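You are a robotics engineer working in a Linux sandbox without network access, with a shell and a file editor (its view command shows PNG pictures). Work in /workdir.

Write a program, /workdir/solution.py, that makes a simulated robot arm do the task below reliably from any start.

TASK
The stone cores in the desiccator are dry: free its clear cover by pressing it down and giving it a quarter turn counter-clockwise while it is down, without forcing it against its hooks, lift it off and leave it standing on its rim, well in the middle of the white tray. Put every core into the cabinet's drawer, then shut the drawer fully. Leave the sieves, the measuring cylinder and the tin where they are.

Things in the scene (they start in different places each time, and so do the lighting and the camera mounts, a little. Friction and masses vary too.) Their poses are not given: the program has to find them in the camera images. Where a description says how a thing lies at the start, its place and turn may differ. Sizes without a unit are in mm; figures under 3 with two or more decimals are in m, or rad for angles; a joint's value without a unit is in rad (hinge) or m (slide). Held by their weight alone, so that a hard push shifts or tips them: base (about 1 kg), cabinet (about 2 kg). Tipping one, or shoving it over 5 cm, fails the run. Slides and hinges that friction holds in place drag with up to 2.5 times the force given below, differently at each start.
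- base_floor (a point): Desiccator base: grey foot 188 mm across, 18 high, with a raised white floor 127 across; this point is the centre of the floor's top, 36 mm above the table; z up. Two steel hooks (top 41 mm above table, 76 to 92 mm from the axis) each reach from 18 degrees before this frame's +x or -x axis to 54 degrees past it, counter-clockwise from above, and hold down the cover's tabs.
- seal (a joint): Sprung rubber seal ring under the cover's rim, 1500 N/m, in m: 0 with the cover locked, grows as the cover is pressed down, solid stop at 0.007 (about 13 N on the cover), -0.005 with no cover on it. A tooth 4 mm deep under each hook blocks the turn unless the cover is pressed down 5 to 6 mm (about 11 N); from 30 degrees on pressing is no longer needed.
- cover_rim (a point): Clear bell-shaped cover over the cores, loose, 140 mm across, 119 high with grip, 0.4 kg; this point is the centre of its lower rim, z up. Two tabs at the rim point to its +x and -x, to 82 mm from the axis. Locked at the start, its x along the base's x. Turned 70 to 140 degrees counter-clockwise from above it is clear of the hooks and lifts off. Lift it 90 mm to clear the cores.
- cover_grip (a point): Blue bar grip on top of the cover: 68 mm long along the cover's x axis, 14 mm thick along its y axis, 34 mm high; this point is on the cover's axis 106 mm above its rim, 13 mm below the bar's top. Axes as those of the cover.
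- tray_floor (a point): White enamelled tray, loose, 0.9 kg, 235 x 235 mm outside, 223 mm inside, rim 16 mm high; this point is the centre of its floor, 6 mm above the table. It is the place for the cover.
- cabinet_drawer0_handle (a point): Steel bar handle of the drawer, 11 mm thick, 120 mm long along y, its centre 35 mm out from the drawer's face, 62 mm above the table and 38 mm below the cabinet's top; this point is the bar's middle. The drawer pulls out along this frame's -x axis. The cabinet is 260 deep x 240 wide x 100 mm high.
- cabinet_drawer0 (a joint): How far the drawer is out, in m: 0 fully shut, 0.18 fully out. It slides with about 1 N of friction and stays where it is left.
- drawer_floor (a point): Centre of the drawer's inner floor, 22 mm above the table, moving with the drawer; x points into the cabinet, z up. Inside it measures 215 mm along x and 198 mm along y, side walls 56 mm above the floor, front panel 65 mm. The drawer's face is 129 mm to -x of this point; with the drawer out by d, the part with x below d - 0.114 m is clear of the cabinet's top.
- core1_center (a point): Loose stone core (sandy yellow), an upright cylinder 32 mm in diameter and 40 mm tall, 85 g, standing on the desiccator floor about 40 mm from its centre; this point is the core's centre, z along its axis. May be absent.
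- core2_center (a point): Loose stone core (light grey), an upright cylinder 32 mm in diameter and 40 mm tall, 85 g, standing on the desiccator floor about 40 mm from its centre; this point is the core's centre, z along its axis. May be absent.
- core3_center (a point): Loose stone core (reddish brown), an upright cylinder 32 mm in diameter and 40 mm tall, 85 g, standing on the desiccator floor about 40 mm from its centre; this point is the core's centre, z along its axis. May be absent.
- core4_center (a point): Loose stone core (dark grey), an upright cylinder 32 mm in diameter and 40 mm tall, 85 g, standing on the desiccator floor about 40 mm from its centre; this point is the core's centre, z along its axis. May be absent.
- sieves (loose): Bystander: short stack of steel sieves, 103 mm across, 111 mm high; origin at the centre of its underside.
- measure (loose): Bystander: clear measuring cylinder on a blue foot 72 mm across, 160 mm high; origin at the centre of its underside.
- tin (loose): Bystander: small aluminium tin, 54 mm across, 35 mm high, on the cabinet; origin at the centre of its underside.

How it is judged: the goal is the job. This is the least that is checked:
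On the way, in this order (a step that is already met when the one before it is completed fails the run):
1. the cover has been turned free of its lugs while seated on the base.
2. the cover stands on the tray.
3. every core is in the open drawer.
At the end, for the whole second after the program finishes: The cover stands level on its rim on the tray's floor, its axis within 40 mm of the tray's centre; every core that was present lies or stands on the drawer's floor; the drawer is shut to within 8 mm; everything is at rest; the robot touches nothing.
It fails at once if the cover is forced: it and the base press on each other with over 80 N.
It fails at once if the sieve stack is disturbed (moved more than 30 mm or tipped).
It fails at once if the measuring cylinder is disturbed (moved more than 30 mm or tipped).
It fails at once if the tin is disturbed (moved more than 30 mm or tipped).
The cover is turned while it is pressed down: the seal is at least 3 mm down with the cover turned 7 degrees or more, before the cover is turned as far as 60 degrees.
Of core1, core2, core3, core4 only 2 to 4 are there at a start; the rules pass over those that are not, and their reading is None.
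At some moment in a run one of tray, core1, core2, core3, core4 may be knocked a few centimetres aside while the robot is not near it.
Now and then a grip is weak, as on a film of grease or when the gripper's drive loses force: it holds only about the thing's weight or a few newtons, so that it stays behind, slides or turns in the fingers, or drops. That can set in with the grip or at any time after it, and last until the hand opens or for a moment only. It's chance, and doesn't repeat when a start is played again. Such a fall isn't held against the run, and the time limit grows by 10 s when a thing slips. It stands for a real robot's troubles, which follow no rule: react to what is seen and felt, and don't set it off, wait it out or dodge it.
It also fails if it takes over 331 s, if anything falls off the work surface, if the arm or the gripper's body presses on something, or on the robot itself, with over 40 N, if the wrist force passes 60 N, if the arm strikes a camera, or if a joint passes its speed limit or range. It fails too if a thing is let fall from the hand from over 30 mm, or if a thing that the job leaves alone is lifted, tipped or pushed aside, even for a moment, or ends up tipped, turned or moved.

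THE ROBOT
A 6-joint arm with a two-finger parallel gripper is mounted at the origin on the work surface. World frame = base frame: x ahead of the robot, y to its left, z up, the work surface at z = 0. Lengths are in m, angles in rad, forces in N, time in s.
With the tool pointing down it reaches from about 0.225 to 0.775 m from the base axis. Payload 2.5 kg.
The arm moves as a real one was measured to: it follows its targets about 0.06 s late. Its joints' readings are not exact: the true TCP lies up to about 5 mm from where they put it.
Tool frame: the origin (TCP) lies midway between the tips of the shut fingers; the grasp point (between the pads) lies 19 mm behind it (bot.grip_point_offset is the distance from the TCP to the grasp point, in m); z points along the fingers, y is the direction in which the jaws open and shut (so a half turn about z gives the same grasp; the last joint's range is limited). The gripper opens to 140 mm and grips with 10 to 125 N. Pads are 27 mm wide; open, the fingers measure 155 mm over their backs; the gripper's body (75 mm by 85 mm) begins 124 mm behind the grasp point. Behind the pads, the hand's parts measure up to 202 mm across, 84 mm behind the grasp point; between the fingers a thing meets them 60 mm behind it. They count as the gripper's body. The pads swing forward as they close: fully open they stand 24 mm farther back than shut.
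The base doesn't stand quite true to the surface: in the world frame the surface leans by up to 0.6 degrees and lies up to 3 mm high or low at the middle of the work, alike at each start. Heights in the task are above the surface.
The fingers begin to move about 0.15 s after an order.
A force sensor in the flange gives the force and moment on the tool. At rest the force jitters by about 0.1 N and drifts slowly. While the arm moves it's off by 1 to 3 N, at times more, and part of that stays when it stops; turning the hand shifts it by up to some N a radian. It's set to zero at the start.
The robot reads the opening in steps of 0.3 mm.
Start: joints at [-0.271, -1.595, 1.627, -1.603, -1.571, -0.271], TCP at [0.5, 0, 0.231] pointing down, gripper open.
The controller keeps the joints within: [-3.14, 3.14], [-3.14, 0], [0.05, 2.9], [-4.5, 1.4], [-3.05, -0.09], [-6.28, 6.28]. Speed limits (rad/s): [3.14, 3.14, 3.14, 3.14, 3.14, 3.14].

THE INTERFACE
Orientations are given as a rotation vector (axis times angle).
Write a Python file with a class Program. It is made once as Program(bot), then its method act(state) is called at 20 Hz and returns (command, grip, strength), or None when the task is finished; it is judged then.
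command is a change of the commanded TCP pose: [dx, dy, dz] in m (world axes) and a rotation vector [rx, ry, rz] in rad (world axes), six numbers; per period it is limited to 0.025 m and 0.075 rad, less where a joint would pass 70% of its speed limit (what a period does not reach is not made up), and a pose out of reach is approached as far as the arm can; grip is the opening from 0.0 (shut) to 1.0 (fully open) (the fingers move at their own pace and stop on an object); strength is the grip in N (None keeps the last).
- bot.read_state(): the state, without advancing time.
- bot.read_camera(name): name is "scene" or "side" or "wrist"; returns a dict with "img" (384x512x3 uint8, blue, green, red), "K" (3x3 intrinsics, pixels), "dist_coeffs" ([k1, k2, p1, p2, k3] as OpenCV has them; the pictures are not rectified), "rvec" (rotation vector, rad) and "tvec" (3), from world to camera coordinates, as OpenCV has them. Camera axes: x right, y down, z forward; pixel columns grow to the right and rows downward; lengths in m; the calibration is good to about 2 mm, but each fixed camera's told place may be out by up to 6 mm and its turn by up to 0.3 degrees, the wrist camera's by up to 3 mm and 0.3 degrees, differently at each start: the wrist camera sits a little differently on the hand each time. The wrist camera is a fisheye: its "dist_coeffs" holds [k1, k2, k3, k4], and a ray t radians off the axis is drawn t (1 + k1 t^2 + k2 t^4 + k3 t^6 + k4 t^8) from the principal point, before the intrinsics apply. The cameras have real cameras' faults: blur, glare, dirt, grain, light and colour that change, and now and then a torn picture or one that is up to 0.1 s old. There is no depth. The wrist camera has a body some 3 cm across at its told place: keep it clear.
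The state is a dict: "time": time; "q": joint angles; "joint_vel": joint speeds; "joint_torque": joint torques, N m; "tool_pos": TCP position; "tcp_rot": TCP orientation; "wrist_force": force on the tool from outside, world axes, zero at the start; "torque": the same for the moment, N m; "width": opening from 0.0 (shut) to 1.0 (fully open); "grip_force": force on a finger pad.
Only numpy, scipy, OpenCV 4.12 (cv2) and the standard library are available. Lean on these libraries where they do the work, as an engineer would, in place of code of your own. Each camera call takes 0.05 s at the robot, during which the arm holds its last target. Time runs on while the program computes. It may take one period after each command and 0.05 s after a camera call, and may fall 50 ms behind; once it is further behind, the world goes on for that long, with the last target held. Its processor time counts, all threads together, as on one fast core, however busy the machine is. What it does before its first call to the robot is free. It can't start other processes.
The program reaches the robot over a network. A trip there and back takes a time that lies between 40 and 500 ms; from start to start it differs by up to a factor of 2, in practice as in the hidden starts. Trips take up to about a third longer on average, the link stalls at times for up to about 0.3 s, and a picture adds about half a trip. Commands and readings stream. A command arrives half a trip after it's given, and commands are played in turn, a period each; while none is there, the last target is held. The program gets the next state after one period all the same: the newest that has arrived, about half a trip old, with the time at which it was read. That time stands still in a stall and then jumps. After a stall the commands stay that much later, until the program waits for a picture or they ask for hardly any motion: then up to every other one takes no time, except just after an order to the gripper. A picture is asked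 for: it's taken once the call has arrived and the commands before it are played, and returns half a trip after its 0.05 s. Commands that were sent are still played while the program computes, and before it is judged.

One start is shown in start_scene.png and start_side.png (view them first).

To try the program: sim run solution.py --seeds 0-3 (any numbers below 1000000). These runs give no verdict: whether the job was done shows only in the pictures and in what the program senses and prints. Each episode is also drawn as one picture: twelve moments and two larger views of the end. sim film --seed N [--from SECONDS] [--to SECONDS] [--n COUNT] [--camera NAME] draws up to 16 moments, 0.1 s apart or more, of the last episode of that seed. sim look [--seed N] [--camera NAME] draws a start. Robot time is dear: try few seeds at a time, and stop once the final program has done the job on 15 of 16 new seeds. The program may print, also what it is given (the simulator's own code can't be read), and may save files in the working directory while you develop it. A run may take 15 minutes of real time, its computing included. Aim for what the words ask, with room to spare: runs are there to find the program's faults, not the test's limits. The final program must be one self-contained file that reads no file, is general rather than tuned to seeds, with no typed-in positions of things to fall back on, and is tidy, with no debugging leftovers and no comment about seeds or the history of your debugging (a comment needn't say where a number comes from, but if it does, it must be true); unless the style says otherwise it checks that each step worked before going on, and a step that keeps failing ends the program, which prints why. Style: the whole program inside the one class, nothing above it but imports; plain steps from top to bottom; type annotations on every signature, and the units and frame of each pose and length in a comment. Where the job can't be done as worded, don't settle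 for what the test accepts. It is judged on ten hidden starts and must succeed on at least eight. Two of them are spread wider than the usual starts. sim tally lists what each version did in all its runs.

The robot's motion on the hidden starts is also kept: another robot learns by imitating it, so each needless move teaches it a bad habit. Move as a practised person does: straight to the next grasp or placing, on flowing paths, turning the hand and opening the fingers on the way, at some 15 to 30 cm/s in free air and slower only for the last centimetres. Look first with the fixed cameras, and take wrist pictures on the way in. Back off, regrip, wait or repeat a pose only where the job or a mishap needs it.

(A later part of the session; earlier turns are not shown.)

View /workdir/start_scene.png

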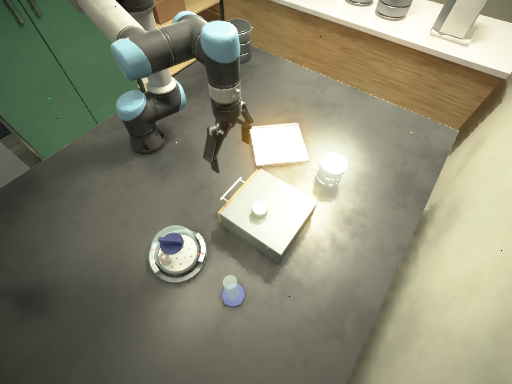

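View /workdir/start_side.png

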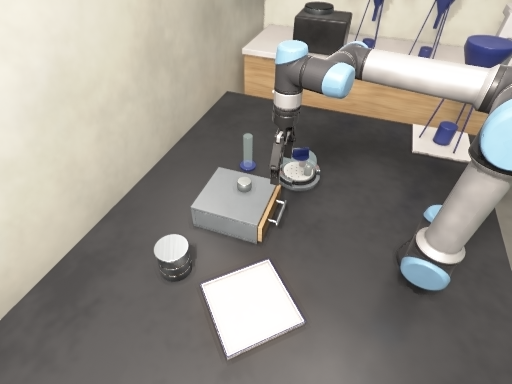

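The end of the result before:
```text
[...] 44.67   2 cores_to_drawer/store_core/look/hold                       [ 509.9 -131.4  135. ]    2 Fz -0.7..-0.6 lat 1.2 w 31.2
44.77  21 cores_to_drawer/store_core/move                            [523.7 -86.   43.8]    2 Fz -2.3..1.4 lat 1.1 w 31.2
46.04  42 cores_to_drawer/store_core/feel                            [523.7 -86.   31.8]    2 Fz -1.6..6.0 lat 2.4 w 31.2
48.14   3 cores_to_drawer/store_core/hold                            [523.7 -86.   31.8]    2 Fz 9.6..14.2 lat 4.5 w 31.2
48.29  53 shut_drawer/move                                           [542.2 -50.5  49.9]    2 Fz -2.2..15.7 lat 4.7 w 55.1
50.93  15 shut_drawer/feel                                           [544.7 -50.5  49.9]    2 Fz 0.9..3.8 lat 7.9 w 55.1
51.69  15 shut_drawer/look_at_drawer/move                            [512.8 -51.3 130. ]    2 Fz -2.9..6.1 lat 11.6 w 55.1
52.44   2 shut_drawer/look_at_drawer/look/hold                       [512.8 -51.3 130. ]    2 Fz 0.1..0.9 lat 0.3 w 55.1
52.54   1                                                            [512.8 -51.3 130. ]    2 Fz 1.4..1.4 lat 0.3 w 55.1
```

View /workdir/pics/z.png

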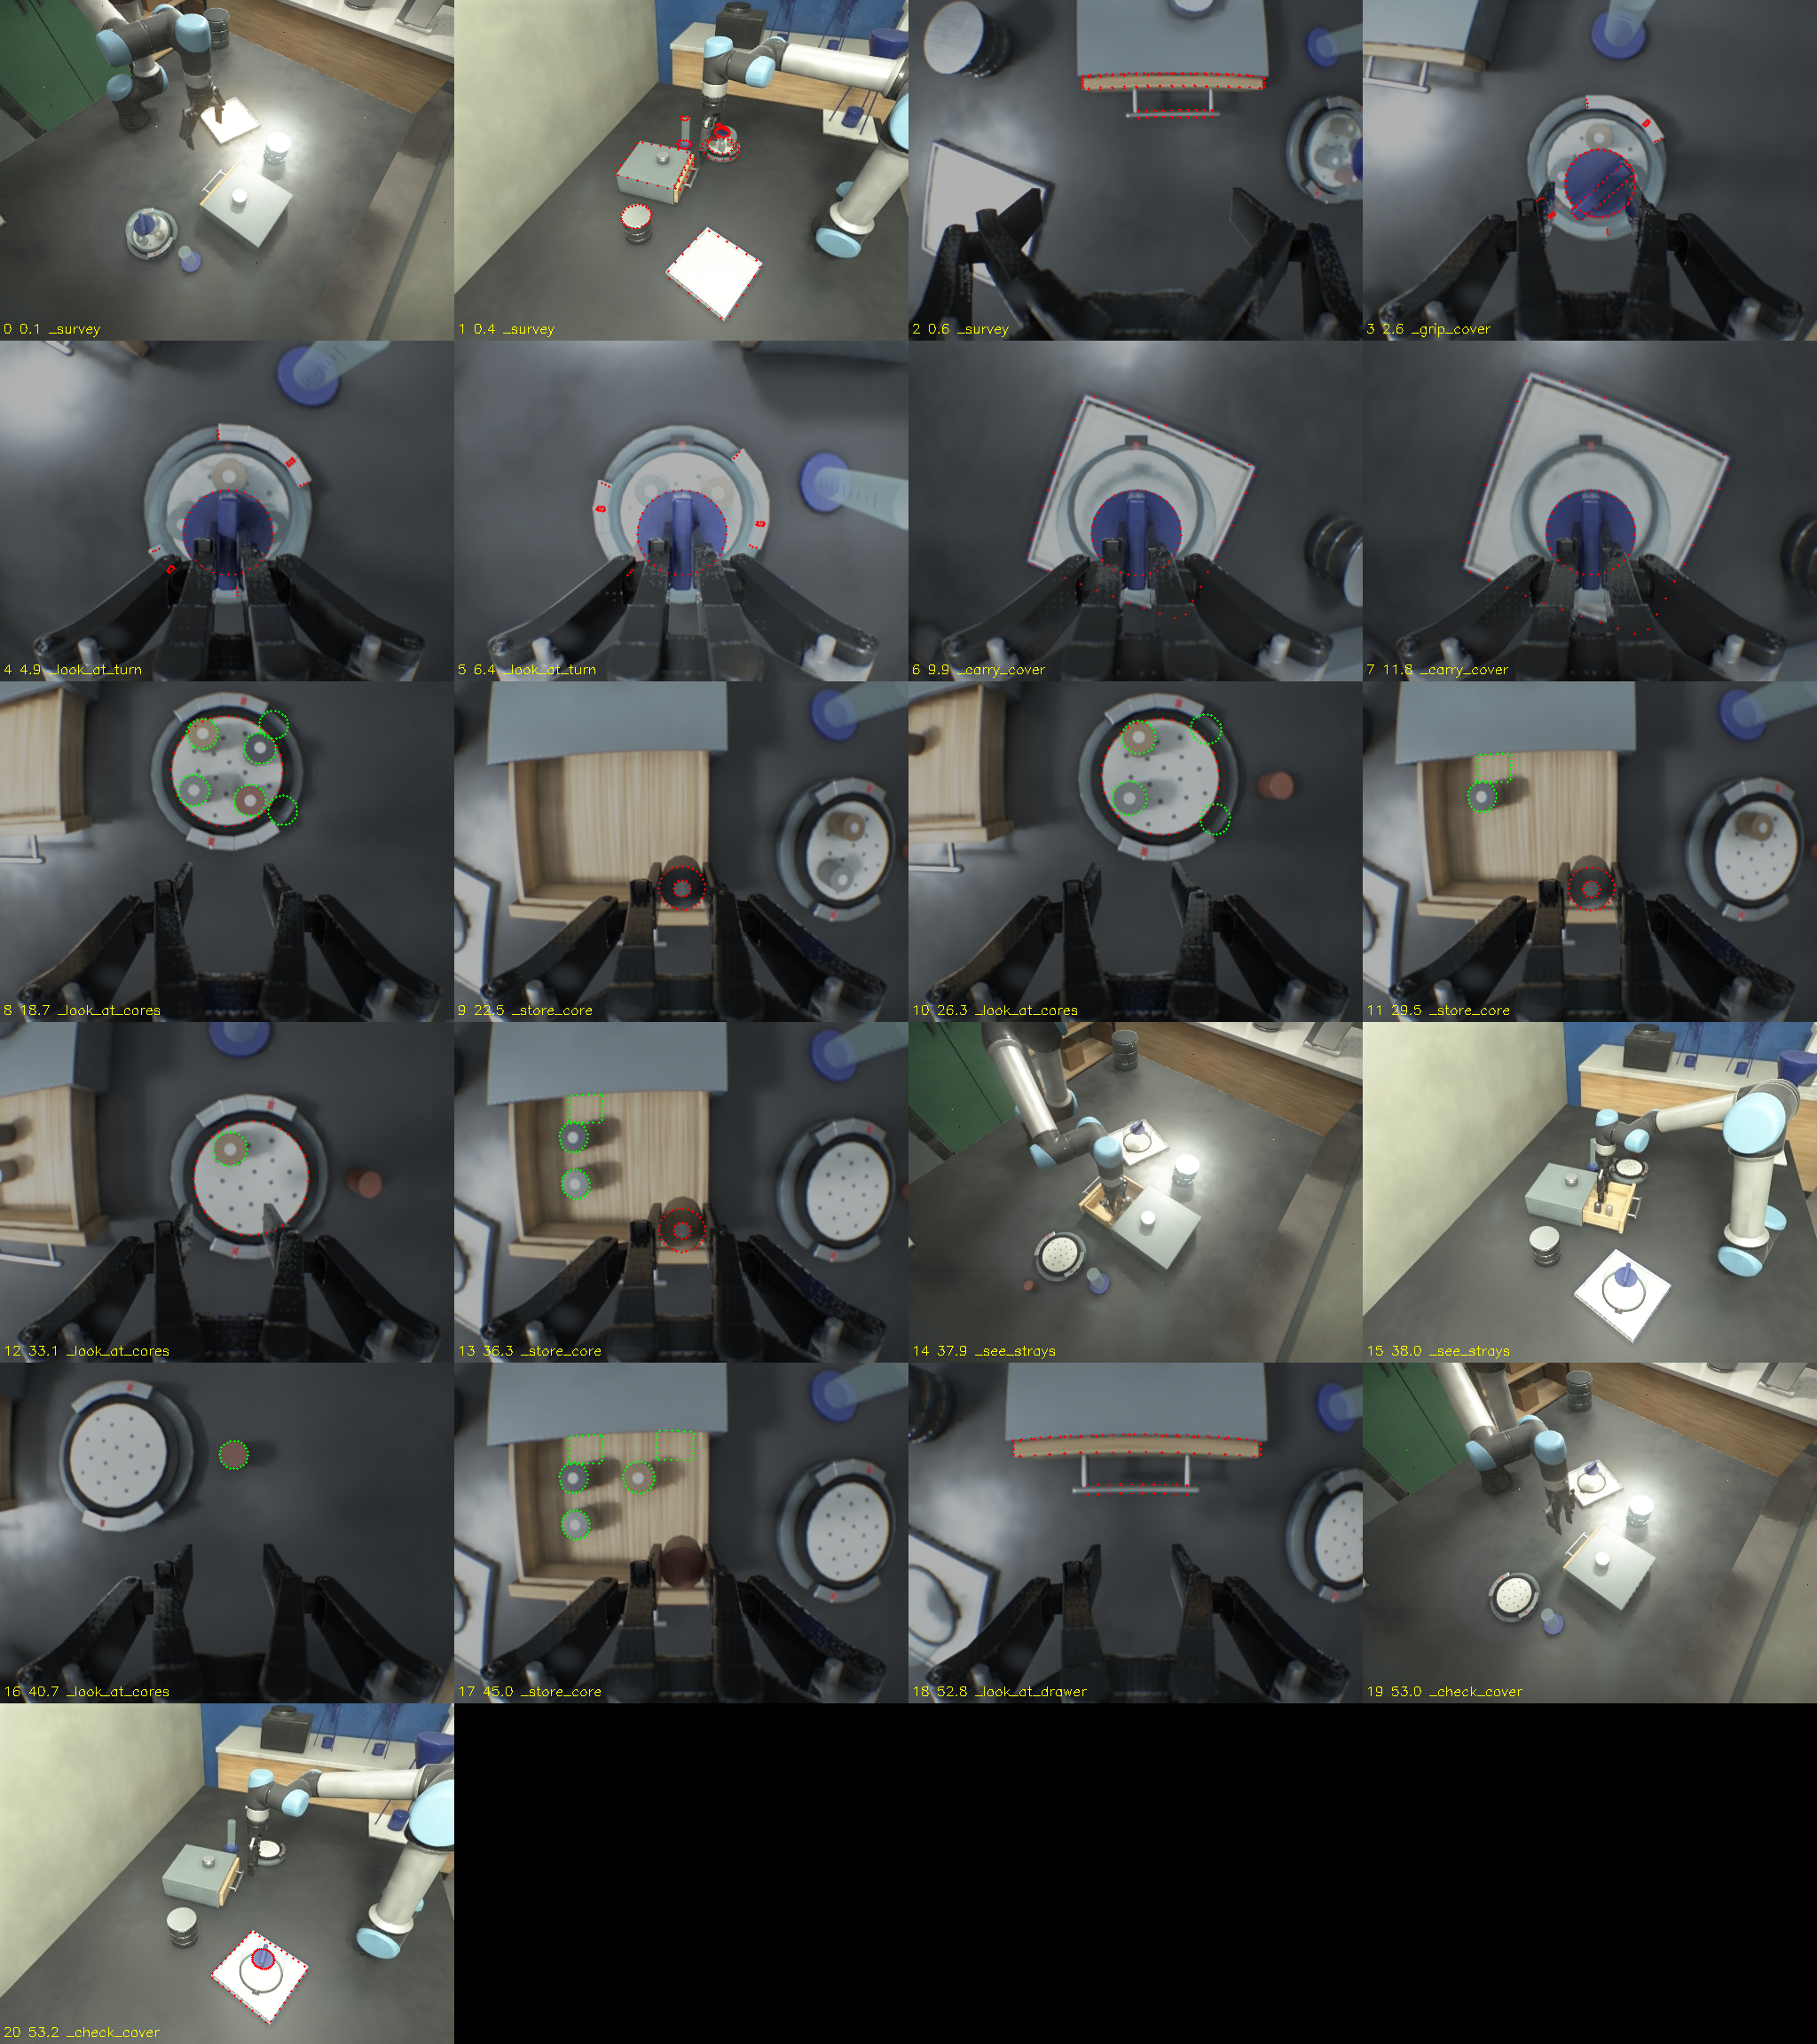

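```bash
cd /workdir && python3 rep.py 40 x 20.3 21.3 | cut -c1-150 | tail -n +4; python3 rep.py 40 x 23.4 24.3 | cut -c1-150 | tail -n +4;  python3 rep.py 41 x 32.1 32.9 | cut -c1-150 | tail -n +4; for s in 40 41 42 43 44 45; do python3 rep.py $s t | grep -E "store_core/hold|shut_drawer/(move|feel)|open_drawer/move" | cut -c60-140 | tr '\n' '|' | sed 's/\[[^]]*\]//g; s/  */ /g'; echo; done
```

```text
drawer/grip_core/close 20.34 [ 533.9 -375.8   44.4] 32 [ 533.9 -375.8   44.3] [-0.1 -0.7  0.9] [0.1 0.3 0.1] 55.1 0.0
drawer/grip_core/close 20.38 [ 533.9 -375.8   44.4] 32 [ 533.9 -375.8   44.4] [-0.3 -0.5  0.3] [0.1 0.1 0.2] 51.0 0.0
drawer/grip_core/close 20.44 [ 533.9 -375.8   44.4] 32 [ 533.9 -375.8   44.4] [ 0.6 -2.5  1.2] [-7.4 -4.5  0. ] 37.0 1.5
drawer/store_core/move 20.48 [ 533.9 -375.8   44.7] 32 [ 533.9 -375.8   44.5] [-0.6 -0.3  1.5] [ 0.3  0.3 -0. ] 31.2 10.6
drawer/store_core/move 20.54 [ 533.9 -375.8   45.9] 32 [ 533.9 -375.8   44.5] [-0.8 -0.2  1.7] [ 0.7  0.6 -0.1] 31.2 10.6
drawer/store_core/move 20.59 [ 533.9 -375.8   48.8] 32 [ 533.9 -375.8   44.5] [-0.5 -0.1  1.5] [ 0.5  0.6 -0. ] 31.2 10.6
drawer/store_core/move 20.64 [ 533.9 -375.8   54.2] 32 [ 533.9 -375.8   44.5] [-0.3 -0.3  1.5] [0.2 0.3 0. ] 31.2 10.6
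drawer/store_core/move 20.69 [ 533.9 -375.8   62.3] 32 [ 533.8 -375.7   44.6] [-0.5 -0.5 -0.8] [ 0.   0.1 -0. ] 31.2 10.5
drawer/store_core/move 20.74 [ 533.9 -375.6   72.8] 31 [ 533.8 -375.7   45.3] [-0.9 -0.2 -0.9] [ 0.1 -0.2 -0. ] 31.2 10.5
drawer/store_core/move 20.79 [ 533.8 -374.8   84.6] 31 [ 533.7 -375.6   47.3] [-1.3 -0.  -2. ] [ 0.1 -0.1 -0.1] 31.2 10.5
drawer/store_core/move 20.84 [ 533.6 -372.7   96.7] 31 [ 533.6 -375.5   51.5] [-0.8 -0.7 -1.9] [-0.1  0.1 -0.1] 31.2 10.5
drawer/store_core/move 20.88 [ 533.2 -368.6  107.8] 31 [ 533.5 -375.5   56.9] [ 1.3 -0.8 -3. ] [0.1 0.4 0.3] 31.2 10.5
drawer/store_core/move 20.94 [ 532.5 -362.1  117.2] 30 [ 533.6 -375.4   67.5] [ 1.  -1.2 -1.7] [-0.2  0.2  0.3] 31.2 10.5
drawer/store_core/move 20.99 [ 531.7 -353.3  124.5] 29 [ 533.6 -374.9   78.7] [ 0.7 -0.8 -2.2] [-0.5 -0.4  0.1] 31.2 10.5
drawer/store_core/move 21.04 [ 530.6 -342.5  129.6] 27 [ 533.5 -373.5   90.8] [ 1.6 -3.  -1.9] [-1.2  0.1  0.4] 31.2 10.5
drawer/store_core/move 21.09 [ 529.4 -330.3  132.7] 26 [ 533.3 -370.5  102.5] [ 1.8 -2.1 -1.6] [-1.9 -0.1  0.3] 31.2 10.5
drawer/store_core/move 21.14 [ 528.1 -317.4  134.2] 24 [ 532.9 -365.2  112.8] [ 1.3 -0.2 -0.8] [-2.2 -0.3  0. ] 31.2 10.5
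drawer/store_core/move 21.19 [ 526.8 -304.1  134.9] 23 [ 532.1 -357.5  121.1] [ 0.5 -1.3  0.5] [-1.7 -0.2  0.3] 31.2 10.5
drawer/store_core/move 21.24 [ 525.5 -290.7  135. ] 21 [ 531.2 -347.7  127.3] [-0.3 -0.7  1.3] [-1.7 -0.1 -0.1] 31.2 10.5
drawer/store_core/move 21.29 [ 524.2 -277.3  135. ] 19 [ 530.1 -336.1  131.3] [-0.9 -0.4 -0.6] [-0.8 -0.2  0.1] 31.2 10.5
drawer/store_core/move 23.43 [569.8 -14.8  46.2] 2 [568.5 -17.6  84.1] [1.  0.3 1.5] [ 1.6 -1.1  0.1] 31.0 11.3
drawer/store_core/move 23.49 [569.8 -14.8  42.1] 2 [569.5 -15.4  72.4] [-0.8 -2.  -1.7] [ 1.6 -0.8  0.3] 31.0 11.3
drawer/store_core/move 23.54 [569.8 -14.8  39. ] 2 [569.7 -14.7  62.9] [ 0.1 -0.2 -0.8] [0.8 0.  0.3] 31.0 11.3
drawer/store_core/move 23.59 [569.8 -14.8  36.9] 2 [569.6 -14.6  54.8] [-0.4 -0.6 -0.8] [0.5 0.  0.2] 31.0 11.3
drawer/store_core/move 23.63 [569.8 -14.8  35.5] 2 [569.5 -14.6  49.4] [-0.4  1.3 -0.7] [-0.1  0.1 -0.1] 31.0 11.3
drawer/store_core/move 23.69 [569.8 -14.8  34.8] 2 [569.5 -14.7  43.7] [-0.2 -1.1 -1.6] [0.2 0.1 0.4] 31.0 11.3
drawer/store_core/move 23.74 [569.8 -14.8  34.6] 2 [569.5 -14.7  40.2] [ 0.4  0.4 -1.2] [0.1 0.  0.1] 31.0 11.3
drawer/store_core/move 23.79 [569.8 -14.8  34.5] 2 [570.3 -14.7  38.4] [-1.1  3.  25.6] [10.3  3.6  0.2] 31.0 13.0
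drawer/store_core/hold 23.84 [569.8 -14.8  34.5] 2 [571.3 -14.7  37.8] [-1.5  3.8 25.9] [14.   3.5  0.2] 31.0 13.4
drawer/store_core/hold 23.89 [569.8 -14.8  34.5] 2 [571.4 -14.7  37.1] [-1.1  1.7 24.1] [11.3  2.6  0.3] 31.0 13.4
drawer/store_core/hold 23.93 [569.8 -14.8  34.5] 2 [571.5 -14.7  36.8] [-1.7  3.  29. ] [14.4  3.4  0.3] 31.0 13.8
wer/look_at_cores/move 23.99 [569.8 -14.8  34.8] 2 [571.7 -14.7  36.9] [-1.4  3.2 27.9] [14.6  3.6  0.1] 31.0 13.8
wer/look_at_cores/move 24.04 [569.8 -14.8  36. ] 2 [571.7 -14.7  36.9] [-1.6  3.3 27.2] [14.4  3.5  0.2] 31.0 13.8
wer/look_at_cores/move 24.09 [569.8 -14.8  38.9] 2 [571.7 -14.7  36.9] [-1.3  3.1 26.9] [14.3  3.2  0.3] 31.0 13.8
wer/look_at_cores/move 24.14 [569.8 -14.8  44.3] 2 [571.  -14.8  36.2] [ 0.7  0.2 -1.2] [0.  0.5 0.1] 37.0 0.0
wer/look_at_cores/move 24.19 [569.8 -14.8  52.4] 2 [569.9 -14.8  35.1] [ 0.8  0.1 -1.4] [-0.1  0.5 -0. ] 49.3 0.0
wer/look_at_cores/move 24.24 [569.7 -15.   62.9] 2 [569.7 -14.8  35.6] [ 1.6 -0.1 -0.9] [0.1 0.3 0.2] 54.8 0.0
wer/look_at_cores/move 24.29 [569.4 -15.8  74.6] 2 [569.6 -14.7  37.6] [ 0.5 -0.1 -2.2] [-0.1 -0.   0.1] 55.1 0.0
drawer/grip_core/close 32.12 [455.  412.9  49.5] 3 [455.  412.9  49.5] [-0.8 -1.8  0.9] [-0.4  0.2  0.3] 54.0 0.0
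drawer/grip_core/close 32.17 [455.  412.9  49.5] 3 [455.  412.9  49.5] [-1.1 -1.7  0.5] [-0.4  0.4  0.1] 43.0 0.0
drawer/store_core/move 32.23 [455.  412.9  49.8] 3 [455.  412.9  49.5] [-1.1 -5.   8.2] [-6.3  2.9  0.2] 31.2 12.4
drawer/store_core/move 32.27 [455.  412.9  50.9] 3 [455.1 413.   49.6] [-0.7 -1.9  1.7] [-0.2  0.8  0.2] 31.2 10.9
drawer/store_core/move 32.32 [455.  412.9  53.9] 3 [455.1 413.   49.6] [-0.7 -2.2  1.5] [-0.2  0.6  0.2] 31.2 10.9
drawer/store_core/move 32.38 [455.  412.9  59.3] 3 [455.1 413.   49.6] [-0.8 -2.1  1.6] [-0.2  0.7  0.2] 31.2 10.9
drawer/store_core/move 32.42 [455.  412.9  67.4] 3 [455.  413.   49.6] [-0.6 -2.2  0.4] [ 0.2 -0.2  0.2] 31.2 10.9
drawer/store_core/move 32.48 [455.  412.6  77.8] 3 [454.9 412.9  49.8] [-1.2 -2.2 -0.9] [-0.8  0.3  0.3] 31.2 10.8
drawer/store_core/move 32.52 [454.9 411.4  89.5] 3 [454.8 412.8  50.9] [-0.4 -1.7 -2.2] [-0.5  0.2  0.2] 31.2 10.8
drawer/store_core/move 32.58 [454.8 408.6 101.2] 3 [454.7 412.7  53.5] [-0.6 -1.4 -3.1] [-0.4  0.1  0. ] 31.2 10.8
drawer/store_core/move 32.62 [454.6 403.8 111.8] 3 [454.6 412.7  58.6] [-0.3 -1.3 -2.8] [-0.3  0.   0. ] 31.2 10.8
drawer/store_core/move 32.67 [454.3 396.4 120.4] 3 [454.6 412.6  66.2] [-1.8 -2.8 -2.7] [-0.6  0.3  0.2] 31.2 10.8
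drawer/store_core/move 32.73 [453.8 386.8 126.8] 3 [454.7 412.3  76.1] [-0.5 -1.4 -3.4] [ 0.1 -0.   0. ] 31.2 10.8
drawer/store_core/move 32.77 [453.3 375.4 131.1] 2 [454.7 411.2  87.6] [-0.2 -0.5 -1.8] [ 0.9 -0.   0.1] 31.2 10.8
drawer/store_core/move 32.83 [452.7 362.8 133.4] 2 [454.8 408.7  99.3] [0.2 0.3 0.4] [ 1.7 -0.4 -0.1] 31.2 10.8
drawer/store_core/move 32.88 [452.1 349.7 134.6] 2 [454.7 404.2 110.1] [-1.9 -0.3  3. ] [2.  0.  0.2] 31.2 10.8
 92 Fz -2.4..2.0 lat 2.0 w 35.9| 92 Fz -3.2..1.9 lat 3.4 w 9.9| 2 Fz 24.1..29.0 lat 6.3 w 31.0| 2 Fz -1.8..-0.9 lat 0.2 w 31.2| 2 Fz -0.6..-0.2 lat 0.2 w 31.2| 2 Fz 9.6..14.2 lat 4.5 w 31.2| 2 Fz -2.2..15.7 lat 4.7 w 55.1| 2 Fz 0.9..3.8 lat 7.9 w 55.1|
 88 Fz -1.6..1.9 lat 0.6 w 35.9| 88 Fz -4.3..0.7 lat 3.9 w 9.9| -2 Fz -1.7..-0.7 lat 0.2 w 31.2| -2 Fz -2.3..-1.8 lat 0.3 w 31.2| -2 Fz -1.9..-1.3 lat 0.4 w 31.2| -2 Fz -1.2..-1.1 lat 0.2 w 31.2| -2 Fz -2.9..2.8 lat 4.2 w 55.1| -2 Fz -0.1..1.6 lat 2.6 w 55.1|
 92 Fz -1.7..3.0 lat 3.4 w 35.9| 92 Fz -4.8..0.4 lat 4.6 w 9.9| 2 Fz -2.8..-0.6 lat 0.2 w 31.2| 2 Fz -1.9..-1.3 lat 0.1 w 31.2| 2 Fz -2.2..4.2 lat 4.0 w 55.1| 2 Fz 1.0..3.4 lat 7.3 w 55.1|
 87 Fz -2.2..2.9 lat 1.1 w 35.9| 87 Fz -3.7..0.4 lat 4.5 w 9.9| -3 Fz -2.3..-1.1 lat 0.2 w 31.2| -3 Fz -1.9..-1.2 lat 0.1 w 31.2| -3 Fz -1.2..0.5 lat 0.2 w 31.2| -3 Fz -2.7..3.7 lat 5.1 w 55.1| -3 Fz -0.2..2.2 lat 6.9 w 55.1|
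 95 Fz -1.5..11.8 lat 6.3 w 35.9| 95 Fz -3.2..0.9 lat 3.9 w 9.9| 4 Fz -1.3..-0.7 lat 0.1 w 31.2| 4 Fz -1.7..-1.0 lat 0.1 w 31.2| 4 Fz -2.8..10.1 lat 20.4 w 55.1| 4 Fz 0.6..3.6 lat 9.2 w 55.1|
 92 Fz -1.7..12.0 lat 6.0 w 35.9| 92 Fz -4.4..4.1 lat 4.9 w 9.9| 2 Fz -2.3..-1.4 lat 0.2 w 31.2| 2 Fz -1.2..-0.4 lat 0.2 w 31.2| 2 Fz -1.7..-0.6 lat 0.2 w 31.2| 2 Fz -2.3..4.0 lat 4.6 w 55.1| 2 Fz 1.6..3.3 lat 6.1 w 55.1|
```

```bash
cd /workdir && python3 - <<'P'
import pickle,itertools,numpy as np
for s in (40,3,41,44,43):
    d=pickle.load(open('data/r%d.pkl'%s,'rb'))
    for k,g in itertools.groupby(d['log'],lambda r:'store_core' in r[0]):
        g=list(g)
        if k:
            w=[(a,list(b)[0][3]['time']) for a,b in itertools.groupby(g,lambda r:(round(r[3]['width']*140,1),round(r[3]['grip_force']*2)/2))]
            print(s,' '.join('%.1f:%.1f/%.1f'%(t,*a) for a,t in w[:14]))
P
python3 rep.py 44 x 37.9 39.9 | cut -c1-150 | tail -n +4 | awk 'NR%2==0'; sim tally | tail -6
```

```text
40 20.5:31.2/10.5 23.0:31.2/10.0 23.0:31.5/5.5 23.1:31.0/12.0 23.1:31.0/11.0 23.3:31.0/11.5 23.8:31.0/13.0 23.8:31.0/13.5 23.9:31.0/14.0
40 27.8:31.2/11.0 28.0:31.2/10.5
40 34.6:31.2/11.0 34.8:31.2/10.5
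40 42.5:31.2/10.5 48.1:31.2/11.0 48.1:31.2/11.5
3 21.2:31.2/12.0 25.8:31.2/8.0 25.8:31.5/6.5 25.9:31.5/6.0 26.3:31.2/12.0 26.4:31.2/12.5
3 31.0:31.2/12.0 34.7:31.2/12.5
3 39.3:31.2/12.5 40.5:31.2/12.0 40.6:31.5/7.5 40.6:31.0/13.5 43.0:31.0/15.5
3 47.4:31.2/12.0 50.9:31.2/12.5
41 32.2:31.2/12.5 32.3:31.2/11.0
41 39.6:31.2/12.5 39.6:31.2/11.0 40.0:31.2/10.5 40.0:31.2/10.0 40.1:31.0/10.0 40.2:30.4/10.0 40.2:13.4/0.0 40.3:0.5/0.0 40.4:0.0/0.0
41 43.5:31.2/12.5 43.6:31.2/11.0
41 50.6:31.2/12.5 50.6:31.2/11.0
41 57.7:31.2/11.0
44 20.7:31.2/11.0
44 27.9:31.2/11.0 28.2:31.8/3.5 28.2:31.8/2.0 28.3:31.8/1.5 28.4:31.8/1.0 28.5:22.7/0.0 28.5:1.6/0.0 28.6:0.0/0.0
44 31.6:31.2/11.0
43 20.3:31.2/11.0
43 27.6:31.2/11.0
43 34.9:31.2/11.0 35.1:31.2/10.5
shut_drawer/feel 37.95 [574.1  65.   50.7] 4 [572.5  65.   50.6] [-0.9 -0.6  1.4] [2.7 2.5 0.7] 55.1 0.5
shut_drawer/feel 38.05 [574.9  65.1  50.7] 4 [574.   65.1  50.6] [-1.6 -0.   1.4] [2.4 3.9 0.5] 55.1 0.6
shut_drawer/feel 38.14 [575.6  65.2  50.7] 4 [574.   65.1  50.6] [-1.6 -0.3  1. ] [2.  3.8 0.6] 55.1 0.6
shut_drawer/feel 38.24 [575.8  65.2  50.7] 4 [574.2  65.2  50.6] [-2.1 -0.7  0.9] [1.8 4.9 0.6] 55.1 0.7
shut_drawer/feel 38.35 [576.5  65.2  50.7] 4 [575.   65.2  50.6] [-1.5 -0.6  1.1] [2.  4.5 0.6] 55.1 0.7
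shut_drawer/feel 38.45 [577.1  65.3  50.7] 4 [575.5  65.3  50.6] [-1.1 -0.3  0.9] [2.  4.7 0.5] 55.1 0.7
shut_drawer/feel 38.54 [577.4  65.3  50.7] 4 [575.8  65.3  50.6] [-2. -0.  1.] [2.1 4.9 0.5] 55.1 0.7
shut_drawer/feel 38.64 [578.2  65.4  50.7] 4 [576.6  65.4  50.6] [-1.3  0.2  0.9] [2.1 4.4 0.6] 55.1 0.7
shut_drawer/feel 38.75 [578.6  65.4  50.7] 4 [577.   65.4  50.6] [-1.5  0.1  1.4] [2.1 4.6 0.5] 55.1 0.7
shut_drawer/feel 38.85 [579.2  65.4  50.7] 4 [577.6  65.4  50.6] [-1.1 -0.2  1.4] [2.2 4.7 0.4] 55.1 0.7
shut_drawer/feel 38.94 [579.8  65.5  50.7] 4 [578.2  65.5  50.6] [-1.7  0.6  0.8] [2.3 4.4 0.7] 55.1 0.7
shut_drawer/feel 39.05 [580.1  65.5  50.7] 4 [578.5  65.5  50.6] [-4.3  0.2  2.3] [ 1.9 13.   1.3] 55.1 2.0
er/look_at_drawer/move 39.14 [578.5  65.4  50.9] 4 [578.7  65.5  50.5] [-8.8  0.   5.5] [ 0.7 29.4  1.8] 55.1 4.5
er/look_at_drawer/move 39.23 [576.9  65.3  54.7] 4 [579.1  65.6  50.5] [-9.  -0.5  4.7] [ 0.7 26.8  1.9] 55.1 4.1
er/look_at_drawer/move 39.35 [571.6  64.8  67.1] 4 [578.8  65.5  50.6] [-0.5  0.   0.3] [0.6 0.7 0.1] 55.1 0.1
er/look_at_drawer/move 39.45 [562.7  64.1  88. ] 4 [577.9  65.4  51.7] [ 1.1  0.1 -0.7] [ 0.2 -0.4 -0. ] 55.1 0.0
er/look_at_drawer/move 39.55 [553.4  63.4 109.7] 4 [574.9  65.1  58.1] [ 0.4 -0.4 -1.4] [ 0.  -1.   0.1] 55.1 0.0
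er/look_at_drawer/move 39.65 [547.3  62.9 124. ] 4 [568.2  64.6  73.7] [-0.7 -0.4  0.8] [ 0.2 -0.6  0.1] 55.1 0.0
er/look_at_drawer/move 39.74 [545.   62.7 129.3] 4 [559.9  63.9  93.9] [-1.5  0.2  0.3] [0.  0.3 0.1] 55.1 0.0
er/look_at_drawer/move 39.85 [544.7  62.7 130. ] 4 [551.2  63.2 115.6] [-1.  -0.6  0.8] [-0.2  0.9  0.2] 55.1 0.0
version 16, dev.py: 4 runs, on seeds 0,2,22,28; peak wrist force 61 N, highest fall 16 mm, largest shift of a thing to be left alone 0 mm
version 17, dev.py: 4 runs, on seeds 11,14,22,27; peak wrist force 15 N, highest fall 0 mm, largest shift of a thing to be left alone 0 mm
version 18, dev.py: 4 runs, on seeds 3,7,11,30; peak wrist force 28 N, highest fall 10 mm, largest shift of a thing to be left alone 1 mm
version 19, dev.py: 2 runs, on seeds 31-32; peak wrist force 30 N, highest fall 85 mm, largest shift of a thing to be left alone 8 mm
version 20, dev.py: 6 runs, on seeds 40-45; peak wrist force 28 N, highest fall 16 mm, largest shift of a thing to be left alone 1 mm
The program as it stands hasn't run.
```

```bash
cd /workdir && python3 rep.py 44 x 35 37.9 | cut -c1-150 | tail -n +4 ; python3 rep.py 44 x 14 17 | cut -c1-150 | tail -n +4| awk 'NR%3==0'
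```

View /workdir/pics/z.png

```text
shut_drawer/move 35.30 [557.4  28.6  36.1] 4 [557.4  28.6  34.7] [ 0.3 -0.4  0.5] [ 0. -0. -0.] 55.1 0.0
shut_drawer/move 35.35 [557.4  28.6  39.1] 4 [557.4  28.6  34.6] [0.1 0.2 0.4] [0.1 0.  0.1] 55.1 0.0
shut_drawer/move 35.40 [557.4  28.6  44.5] 4 [557.4  28.6  34.6] [0.2 0.  0.5] [ 0.2 -0.1 -0.1] 55.1 0.0
shut_drawer/move 35.45 [557.3  28.6  52.5] 4 [557.4  28.6  34.7] [ 0.2 -0.5  0.3] [ 0.  -0.  -0.1] 55.1 0.0
shut_drawer/move 35.50 [556.8  28.7  62.8] 4 [557.3  28.6  35.1] [ 0.2 -0.3  0.2] [0.1 0.  0.2] 55.1 0.0
shut_drawer/move 35.55 [555.3  28.9  74.5] 4 [557.2  28.7  36.4] [-1.4 -1.3 -0.6] [0.1 0.  0.3] 55.1 0.0
shut_drawer/move 35.59 [552.1  29.4  86. ] 4 [557.1  28.7  38.8] [-0.2 -1.4 -2.6] [-0.2  0.1 -0. ] 55.1 0.0
shut_drawer/move 35.65 [546.8  30.2  96.1] 4 [557.   28.7  44.9] [-1.1 -1.2 -2.3] [0.  0.2 0.1] 55.1 0.0
shut_drawer/move 35.69 [539.1  31.3 104. ] 4 [556.9  28.7  51.4] [-0.7  0.3 -2.2] [-0.1 -0.1  0.2] 55.1 0.0
shut_drawer/move 35.74 [529.1  32.7 109.5] 4 [556.4  28.8  61.3] [-1.8 -1.3 -2.8] [-0.1 -0.7  0. ] 55.1 0.0
shut_drawer/move 35.80 [517.5  34.4 112.8] 4 [554.7  29.   74.6] [-0.7 -0.6 -2.7] [-0.6 -1.   0.1] 55.1 0.0
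shut_drawer/move 35.85 [504.9  36.2 114.3] 4 [551.6  29.4  86. ] [1.  0.1 0.3] [-0.3 -1.5 -0.1] 55.1 0.0
shut_drawer/move 35.89 [491.8  38.2 114.9] 4 [547.4  30.   94.6] [0.6 0.1 1.6] [-0.2 -2.   0.1] 55.1 0.0
shut_drawer/move 35.93 [478.4  40.1 115. ] 4 [541.4  30.9 101.6] [0.1 1.3 1. ] [-0.4 -1.9 -0.1] 55.1 0.0
shut_drawer/move 36.00 [465.1  42.  114.9] 4 [528.7  32.7 109.5] [2.3 0.3 2.5] [-0.2 -1.3 -0.1] 55.1 0.0
shut_drawer/move 36.05 [451.9  43.9 114.4] 4 [517.2  34.4 112.8] [2.6 0.1 0.1] [-0.2 -0.7 -0.1] 55.1 0.0
shut_drawer/move 36.10 [439.2  45.8 112.9] 4 [504.5  36.3 114.4] [1.3 1.2 0.4] [ 0.  -0.4 -0.2] 55.1 0.0
shut_drawer/move 36.15 [427.5  47.5 109.9] 4 [491.3  38.2 115. ] [-0.3  0.7  1.4] [ 0.2 -0.2 -0. ] 55.1 0.0
shut_drawer/move 36.20 [417.6  48.9 104.6] 4 [477.9  40.1 115.1] [1.1 1.  0.1] [-0.1  0.  -0.2] 55.1 0.0
shut_drawer/move 36.24 [410.1  50.   96.9] 4 [466.8  41.8 115. ] [ 1.4 -0.3  0.2] [-0.   0.2 -0.1] 55.1 0.0
shut_drawer/move 36.29 [405.3  50.8  87.2] 4 [453.7  43.7 114.5] [ 1.1 -1.5  1. ] [ 0.2  0.2 -0. ] 55.1 0.0
shut_drawer/move 36.35 [403.2  51.2  76.9] 4 [440.   45.7 113. ] [-0.8  0.3  0.4] [ 0.2 -0.3  0.1] 55.1 0.0
shut_drawer/move 36.39 [403.9  51.6  67.3] 4 [431.   47.  110.8] [-1.1  0.9  0.2] [0.1 0.7 0.1] 55.1 0.0
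shut_drawer/move 36.45 [406.7  51.9  59.7] 4 [419.9  48.7 105.6] [-1.2 -0.1  0.7] [ 0.2  1.8 -0.1] 55.1 0.0
shut_drawer/move 36.49 [411.3  52.2  54.7] 4 [413.9  49.5 100.4] [ 0.4 -0.2  3.4] [ 0.7  1.8 -0.2] 55.1 0.0
shut_drawer/move 36.55 [417.3  52.7  52. ] 4 [407.3  50.5  90.3] [-2.4  0.1  2.5] [0.6 2.2 0.2] 55.1 0.0
shut_drawer/move 36.60 [424.2  53.2  50.9] 4 [404.3  51.1  80.2] [-0.4  0.5 -1.6] [0.4 2.3 0.1] 55.1 0.0
shut_drawer/move 36.64 [431.5  53.8  50.7] 4 [403.8  51.5  72. ] [-0.6 -0.9 -1.6] [ 0.2  2.3 -0. ] 55.1 0.0
shut_drawer/move 36.70 [439.   54.4  50.7] 4 [405.8  51.9  62.2] [-1.6 -2.2 -1.5] [0.1 1.8 0.2] 55.1 0.0
shut_drawer/move 36.74 [446.5  55.   50.7] 4 [409.1  52.2  57.2] [-0.8 -0.3 -1.8] [-0.1  1.4  0.1] 55.1 0.0
shut_drawer/move 36.80 [454.   55.6  50.7] 4 [415.3  52.7  52.8] [-0.3  0.9 -1.5] [-0.1  0.8 -0. ] 55.1 0.0
shut_drawer/move 36.85 [461.4  56.2  50.7] 4 [421.8  53.1  51.1] [-16.9  -1.   10.1] [-1.9 48.   2.5] 55.1 6.1
shut_drawer/move 36.88 [468.9  56.8  50.7] 4 [426.5  53.5  50.7] [-2.1 -0.5  2.9] [1.4 9.8 0.9] 55.1 1.5
shut_drawer/move 36.95 [476.4  57.3  50.7] 4 [436.6  54.3  50.6] [-2.2  0.4  1.2] [1.9 6.2 0.7] 55.1 0.9
shut_drawer/move 37.00 [483.9  57.9  50.7] 4 [444.1  54.9  50.6] [-2.6 -0.   2.9] [2.5 6.3 0.9] 55.1 1.0
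shut_drawer/move 37.05 [491.4  58.5  50.7] 4 [451.6  55.5  50.6] [-2.3 -0.3  2. ] [2.9 6.5 0.9] 55.1 1.0
shut_drawer/move 37.09 [498.8  59.1  50.7] 4 [457.8  56.   50.6] [-1.  -0.   3.2] [3.6 6.5 0.7] 55.1 1.0
shut_drawer/move 37.14 [506.3  59.7  50.7] 4 [465.3  56.6  50.6] [-2.   1.   2.1] [3.4 6.5 0.8] 55.1 1.0
shut_drawer/move 37.19 [513.8  60.3  50.7] 4 [472.8  57.2  50.6] [-2.3 -0.5  3. ] [3.9 6.6 1.1] 55.1 1.0
shut_drawer/move 37.24 [521.3  60.9  50.7] 4 [480.3  57.8  50.6] [-1.6  0.2  1.9] [3.9 6.6 0.8] 55.1 1.0
shut_drawer/move 37.29 [528.7  61.5  50.7] 4 [487.8  58.4  50.6] [-1.3  1.   1.5] [4.2 6.5 0.9] 55.1 1.0
shut_drawer/move 37.35 [536.2  62.1  50.7] 4 [496.5  59.1  50.6] [-1.5 -0.1  1.8] [4.4 6.7 0.8] 55.1 1.0
shut_drawer/move 37.40 [543.7  62.6  50.7] 4 [504.   59.7  50.6] [-1.8 -0.   1.2] [4.1 6.6 0.8] 55.1 1.0
shut_drawer/move 37.44 [551.   63.2  50.7] 4 [510.2  60.2  50.6] [-2.5  1.2  2.3] [4.6 6.6 1. ] 55.1 1.0
shut_drawer/move 37.49 [557.9  63.8  50.7] 4 [517.7  60.8  50.6] [-2.4  0.1  1.2] [4.6 6.7 1.2] 55.1 1.0
shut_drawer/move 37.53 [563.8  64.2  50.7] 4 [523.9  61.3  50.6] [-1.6  1.2  3.6] [4.8 6.7 1. ] 55.1 1.0
shut_drawer/move 37.60 [568.4  64.6  50.7] 4 [533.9  62.1  50.6] [-1.  -0.2  1.9] [4.8 6.8 1. ] 55.1 1.0
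shut_drawer/move 37.64 [571.5  64.8  50.7] 4 [540.1  62.6  50.6] [-1.9  1.5  2.9] [5.  6.5 0.9] 55.1 1.0
shut_drawer/move 37.70 [573.2  65.   50.7] 4 [548.7  63.3  50.6] [-1.8 -0.1  1.3] [4.7 5.7 0.9] 55.1 0.9
shut_drawer/move 37.74 [573.9  65.   50.7] 4 [554.5  63.7  50.6] [-1.6 -0.3  2.6] [4.3 5.  0.7] 55.1 0.8
shut_drawer/move 37.79 [574.1  65.   50.7] 4 [560.9  64.2  50.6] [-1.5 -1.6  1.9] [3.7 3.9 0.7] 55.1 0.7
shut_drawer/move 37.84 [574.1  65.   50.7] 4 [566.1  64.6  50.6] [-1.2 -0.3 -0. ] [3.  3.1 0.9] 55.1 0.6
shut_drawer/feel 37.90 [574.1  65.   50.7] 4 [570.3  64.9  50.5] [-1.2 -0.5  1.2] [2.6 2.2 0.6] 55.1 0.5
open_drawer/move 14.15 [591.8  66.4  66.7] 95 [591.6  66.2 104.2] [-2.6 -0.5 -1.1] [ 0.8 -0.1  0.5] 35.9 0.0
open_drawer/move 14.29 [591.8  66.4  53. ] 95 [591.7  66.5  82.3] [-2.1 -1.4  1.3] [-0.   0.2  0.3] 35.9 0.0
open_drawer/move 14.45 [591.8  66.4  49.3] 95 [591.7  66.4  62.7] [-2.4 -2.2 -0.3] [-0.   0.2  0.5] 35.9 0.0
open_drawer/close/hold 14.60 [591.8  66.4  49.2] 95 [591.6  66.4  51.4] [-2.9 -0.6 -0.8] [-0.   0.   0.1] 35.9 0.0
open_drawer/close 14.74 [591.8  66.4  49.2] 95 [591.7  66.4  49.1] [-2.7 -0.6  0. ] [ 0.1 -0.1  0.2] 35.9 0.0
open_drawer/close 14.89 [591.8  66.4  49.2] 95 [591.8  66.4  49.2] [-3.  -0.7  0.1] [-0.  -0.1  0.3] 30.1 0.0
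open_drawer/move 15.05 [590.9  66.4  49.2] 95 [591.9  66.5  49.3] [-2.6 -1.5  0.9] [ 0.2 -0.2  1.1] 9.9 14.0
open_drawer/move 15.20 [580.6  65.5  49.2] 95 [591.8  66.4  49.3] [-2.3 -1.3  0.7] [ 0.2 -1.2  1. ] 9.9 14.0
open_drawer/move 15.35 [557.9  63.8  49.1] 95 [589.6  66.2  49.2] [ 0.3 -1.3 -1.2] [-0.3 -7.5  1.1] 9.9 13.9
open_drawer/move 15.50 [532.5  61.8  49. ] 95 [576.   65.1  49.1] [ 1.3 -2.7 -0.7] [-2.  -8.3  1.1] 9.9 13.9
open_drawer/move 15.65 [507.1  59.8  48.9] 95 [552.1  63.1  49.1] [-1.5 -3.6 -1.5] [-6.  -6.9  1. ] 9.9 13.8
open_drawer/move 15.79 [481.7  57.8  48.8] 95 [528.   61.2  49. ] [-1.2 -2.8 -3.1] [-5.1 -6.9  0.9] 9.9 13.8
open_drawer/move 15.94 [457.2  55.8  48.7] 95 [502.6  59.2  48.9] [-0.2 -2.6 -1.8] [-4.5 -6.9  0.8] 9.9 13.8
open_drawer/move 16.08 [442.3  54.7  48.7] 95 [478.6  57.3  48.8] [-1.  -2.5 -2.6] [-4.4 -6.8  0.6] 9.9 13.8
open_drawer/move 16.24 [439.5  54.4  48.7] 95 [453.8  55.4  48.7] [-1.7 -2.  -1.5] [-4.5 -3.6  0.6] 9.9 13.8
open_drawer/hold 16.40 [439.5  54.4  48.7] 95 [441.1  54.4  48.7] [-2.2 -2.4 -2.3] [-4.4 -2.9  0.6] 9.9 13.7
wer/look_at_cores/move 16.55 [439.5  54.4  48.9] 95 [439.6  54.3  48.7] [-0.7 -2.5 -1.5] [-3.7 -4.5  0.6] 9.9 13.8
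wer/look_at_cores/move 16.70 [439.5  54.4  58.5] 95 [439.6  54.3  48.7] [-1.7 -2.5 -0.9] [-3.6 -2.7  0.8] 9.9 13.9
wer/look_at_cores/move 16.85 [438.1  56.5  87.2] 94 [439.4  54.5  49.8] [-2.5 -1.4 -0.9] [0.  0.1 0.4] 35.9 0.0
wer/look_at_cores/move 17.00 [429.8  68.5 113.4] 88 [439.1  54.7  64. ] [-0.9 -1.2 -1.3] [-0.4 -0.1  0.4] 55.1 0.0
```

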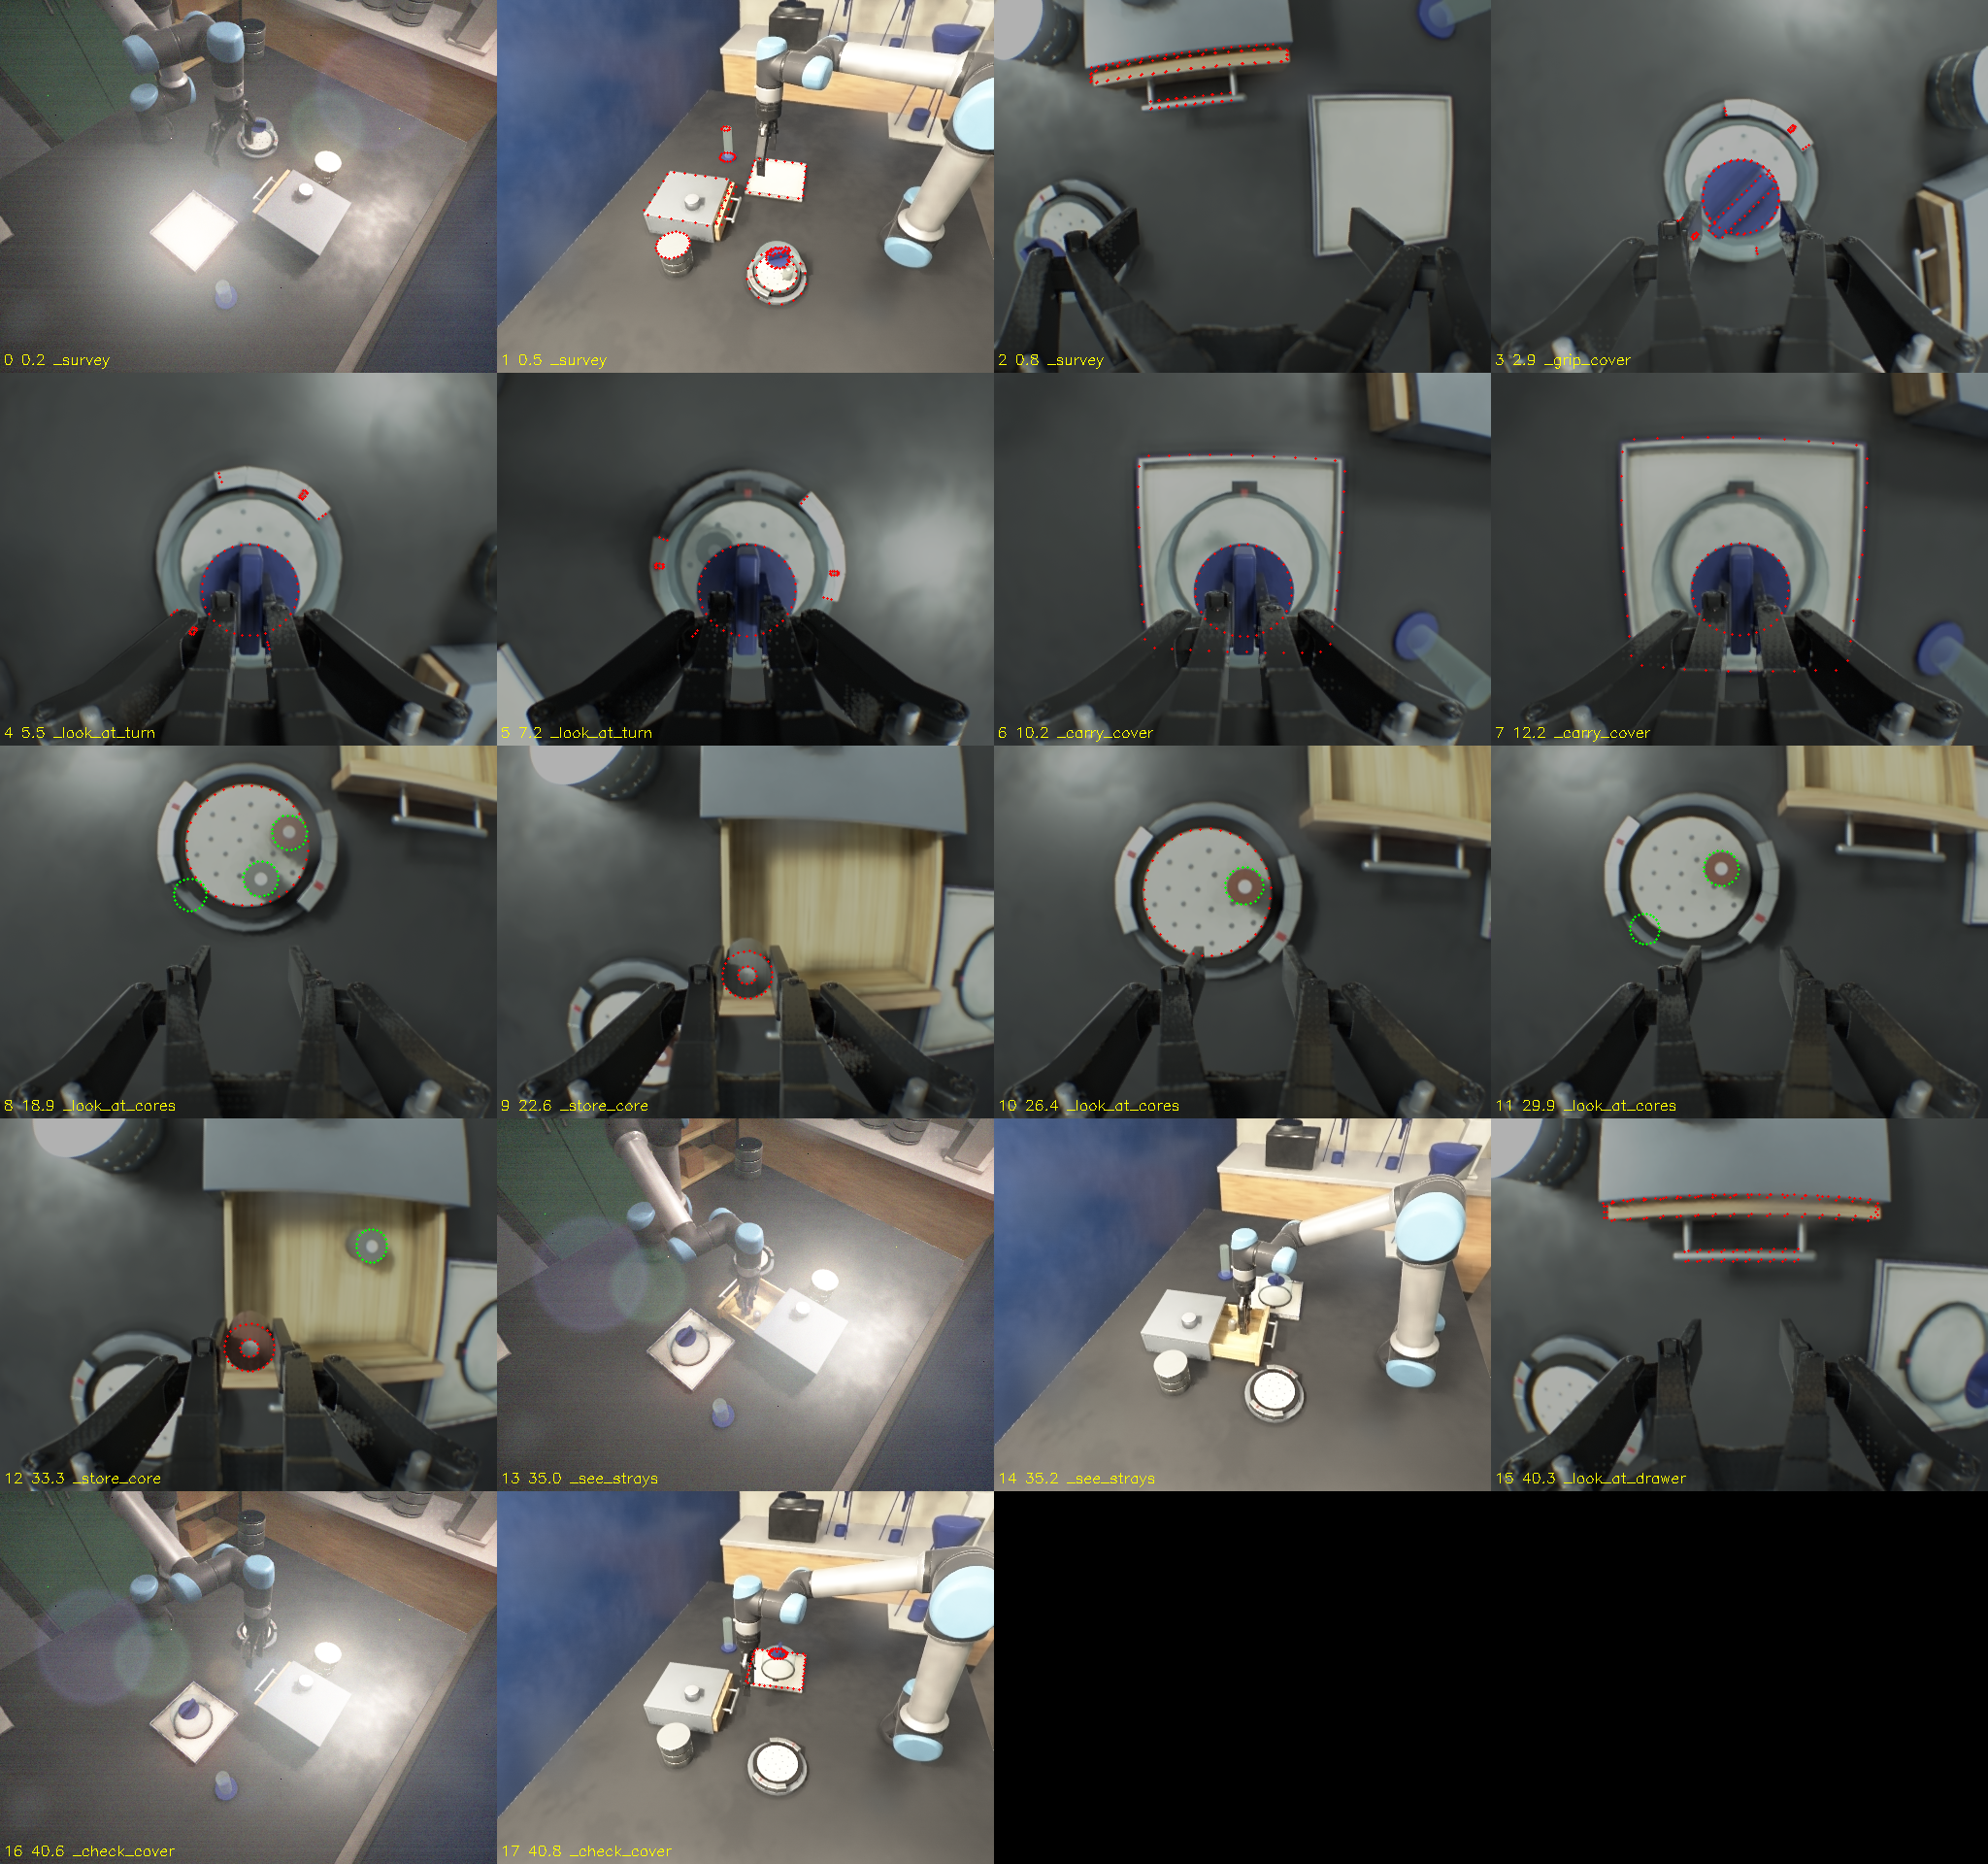

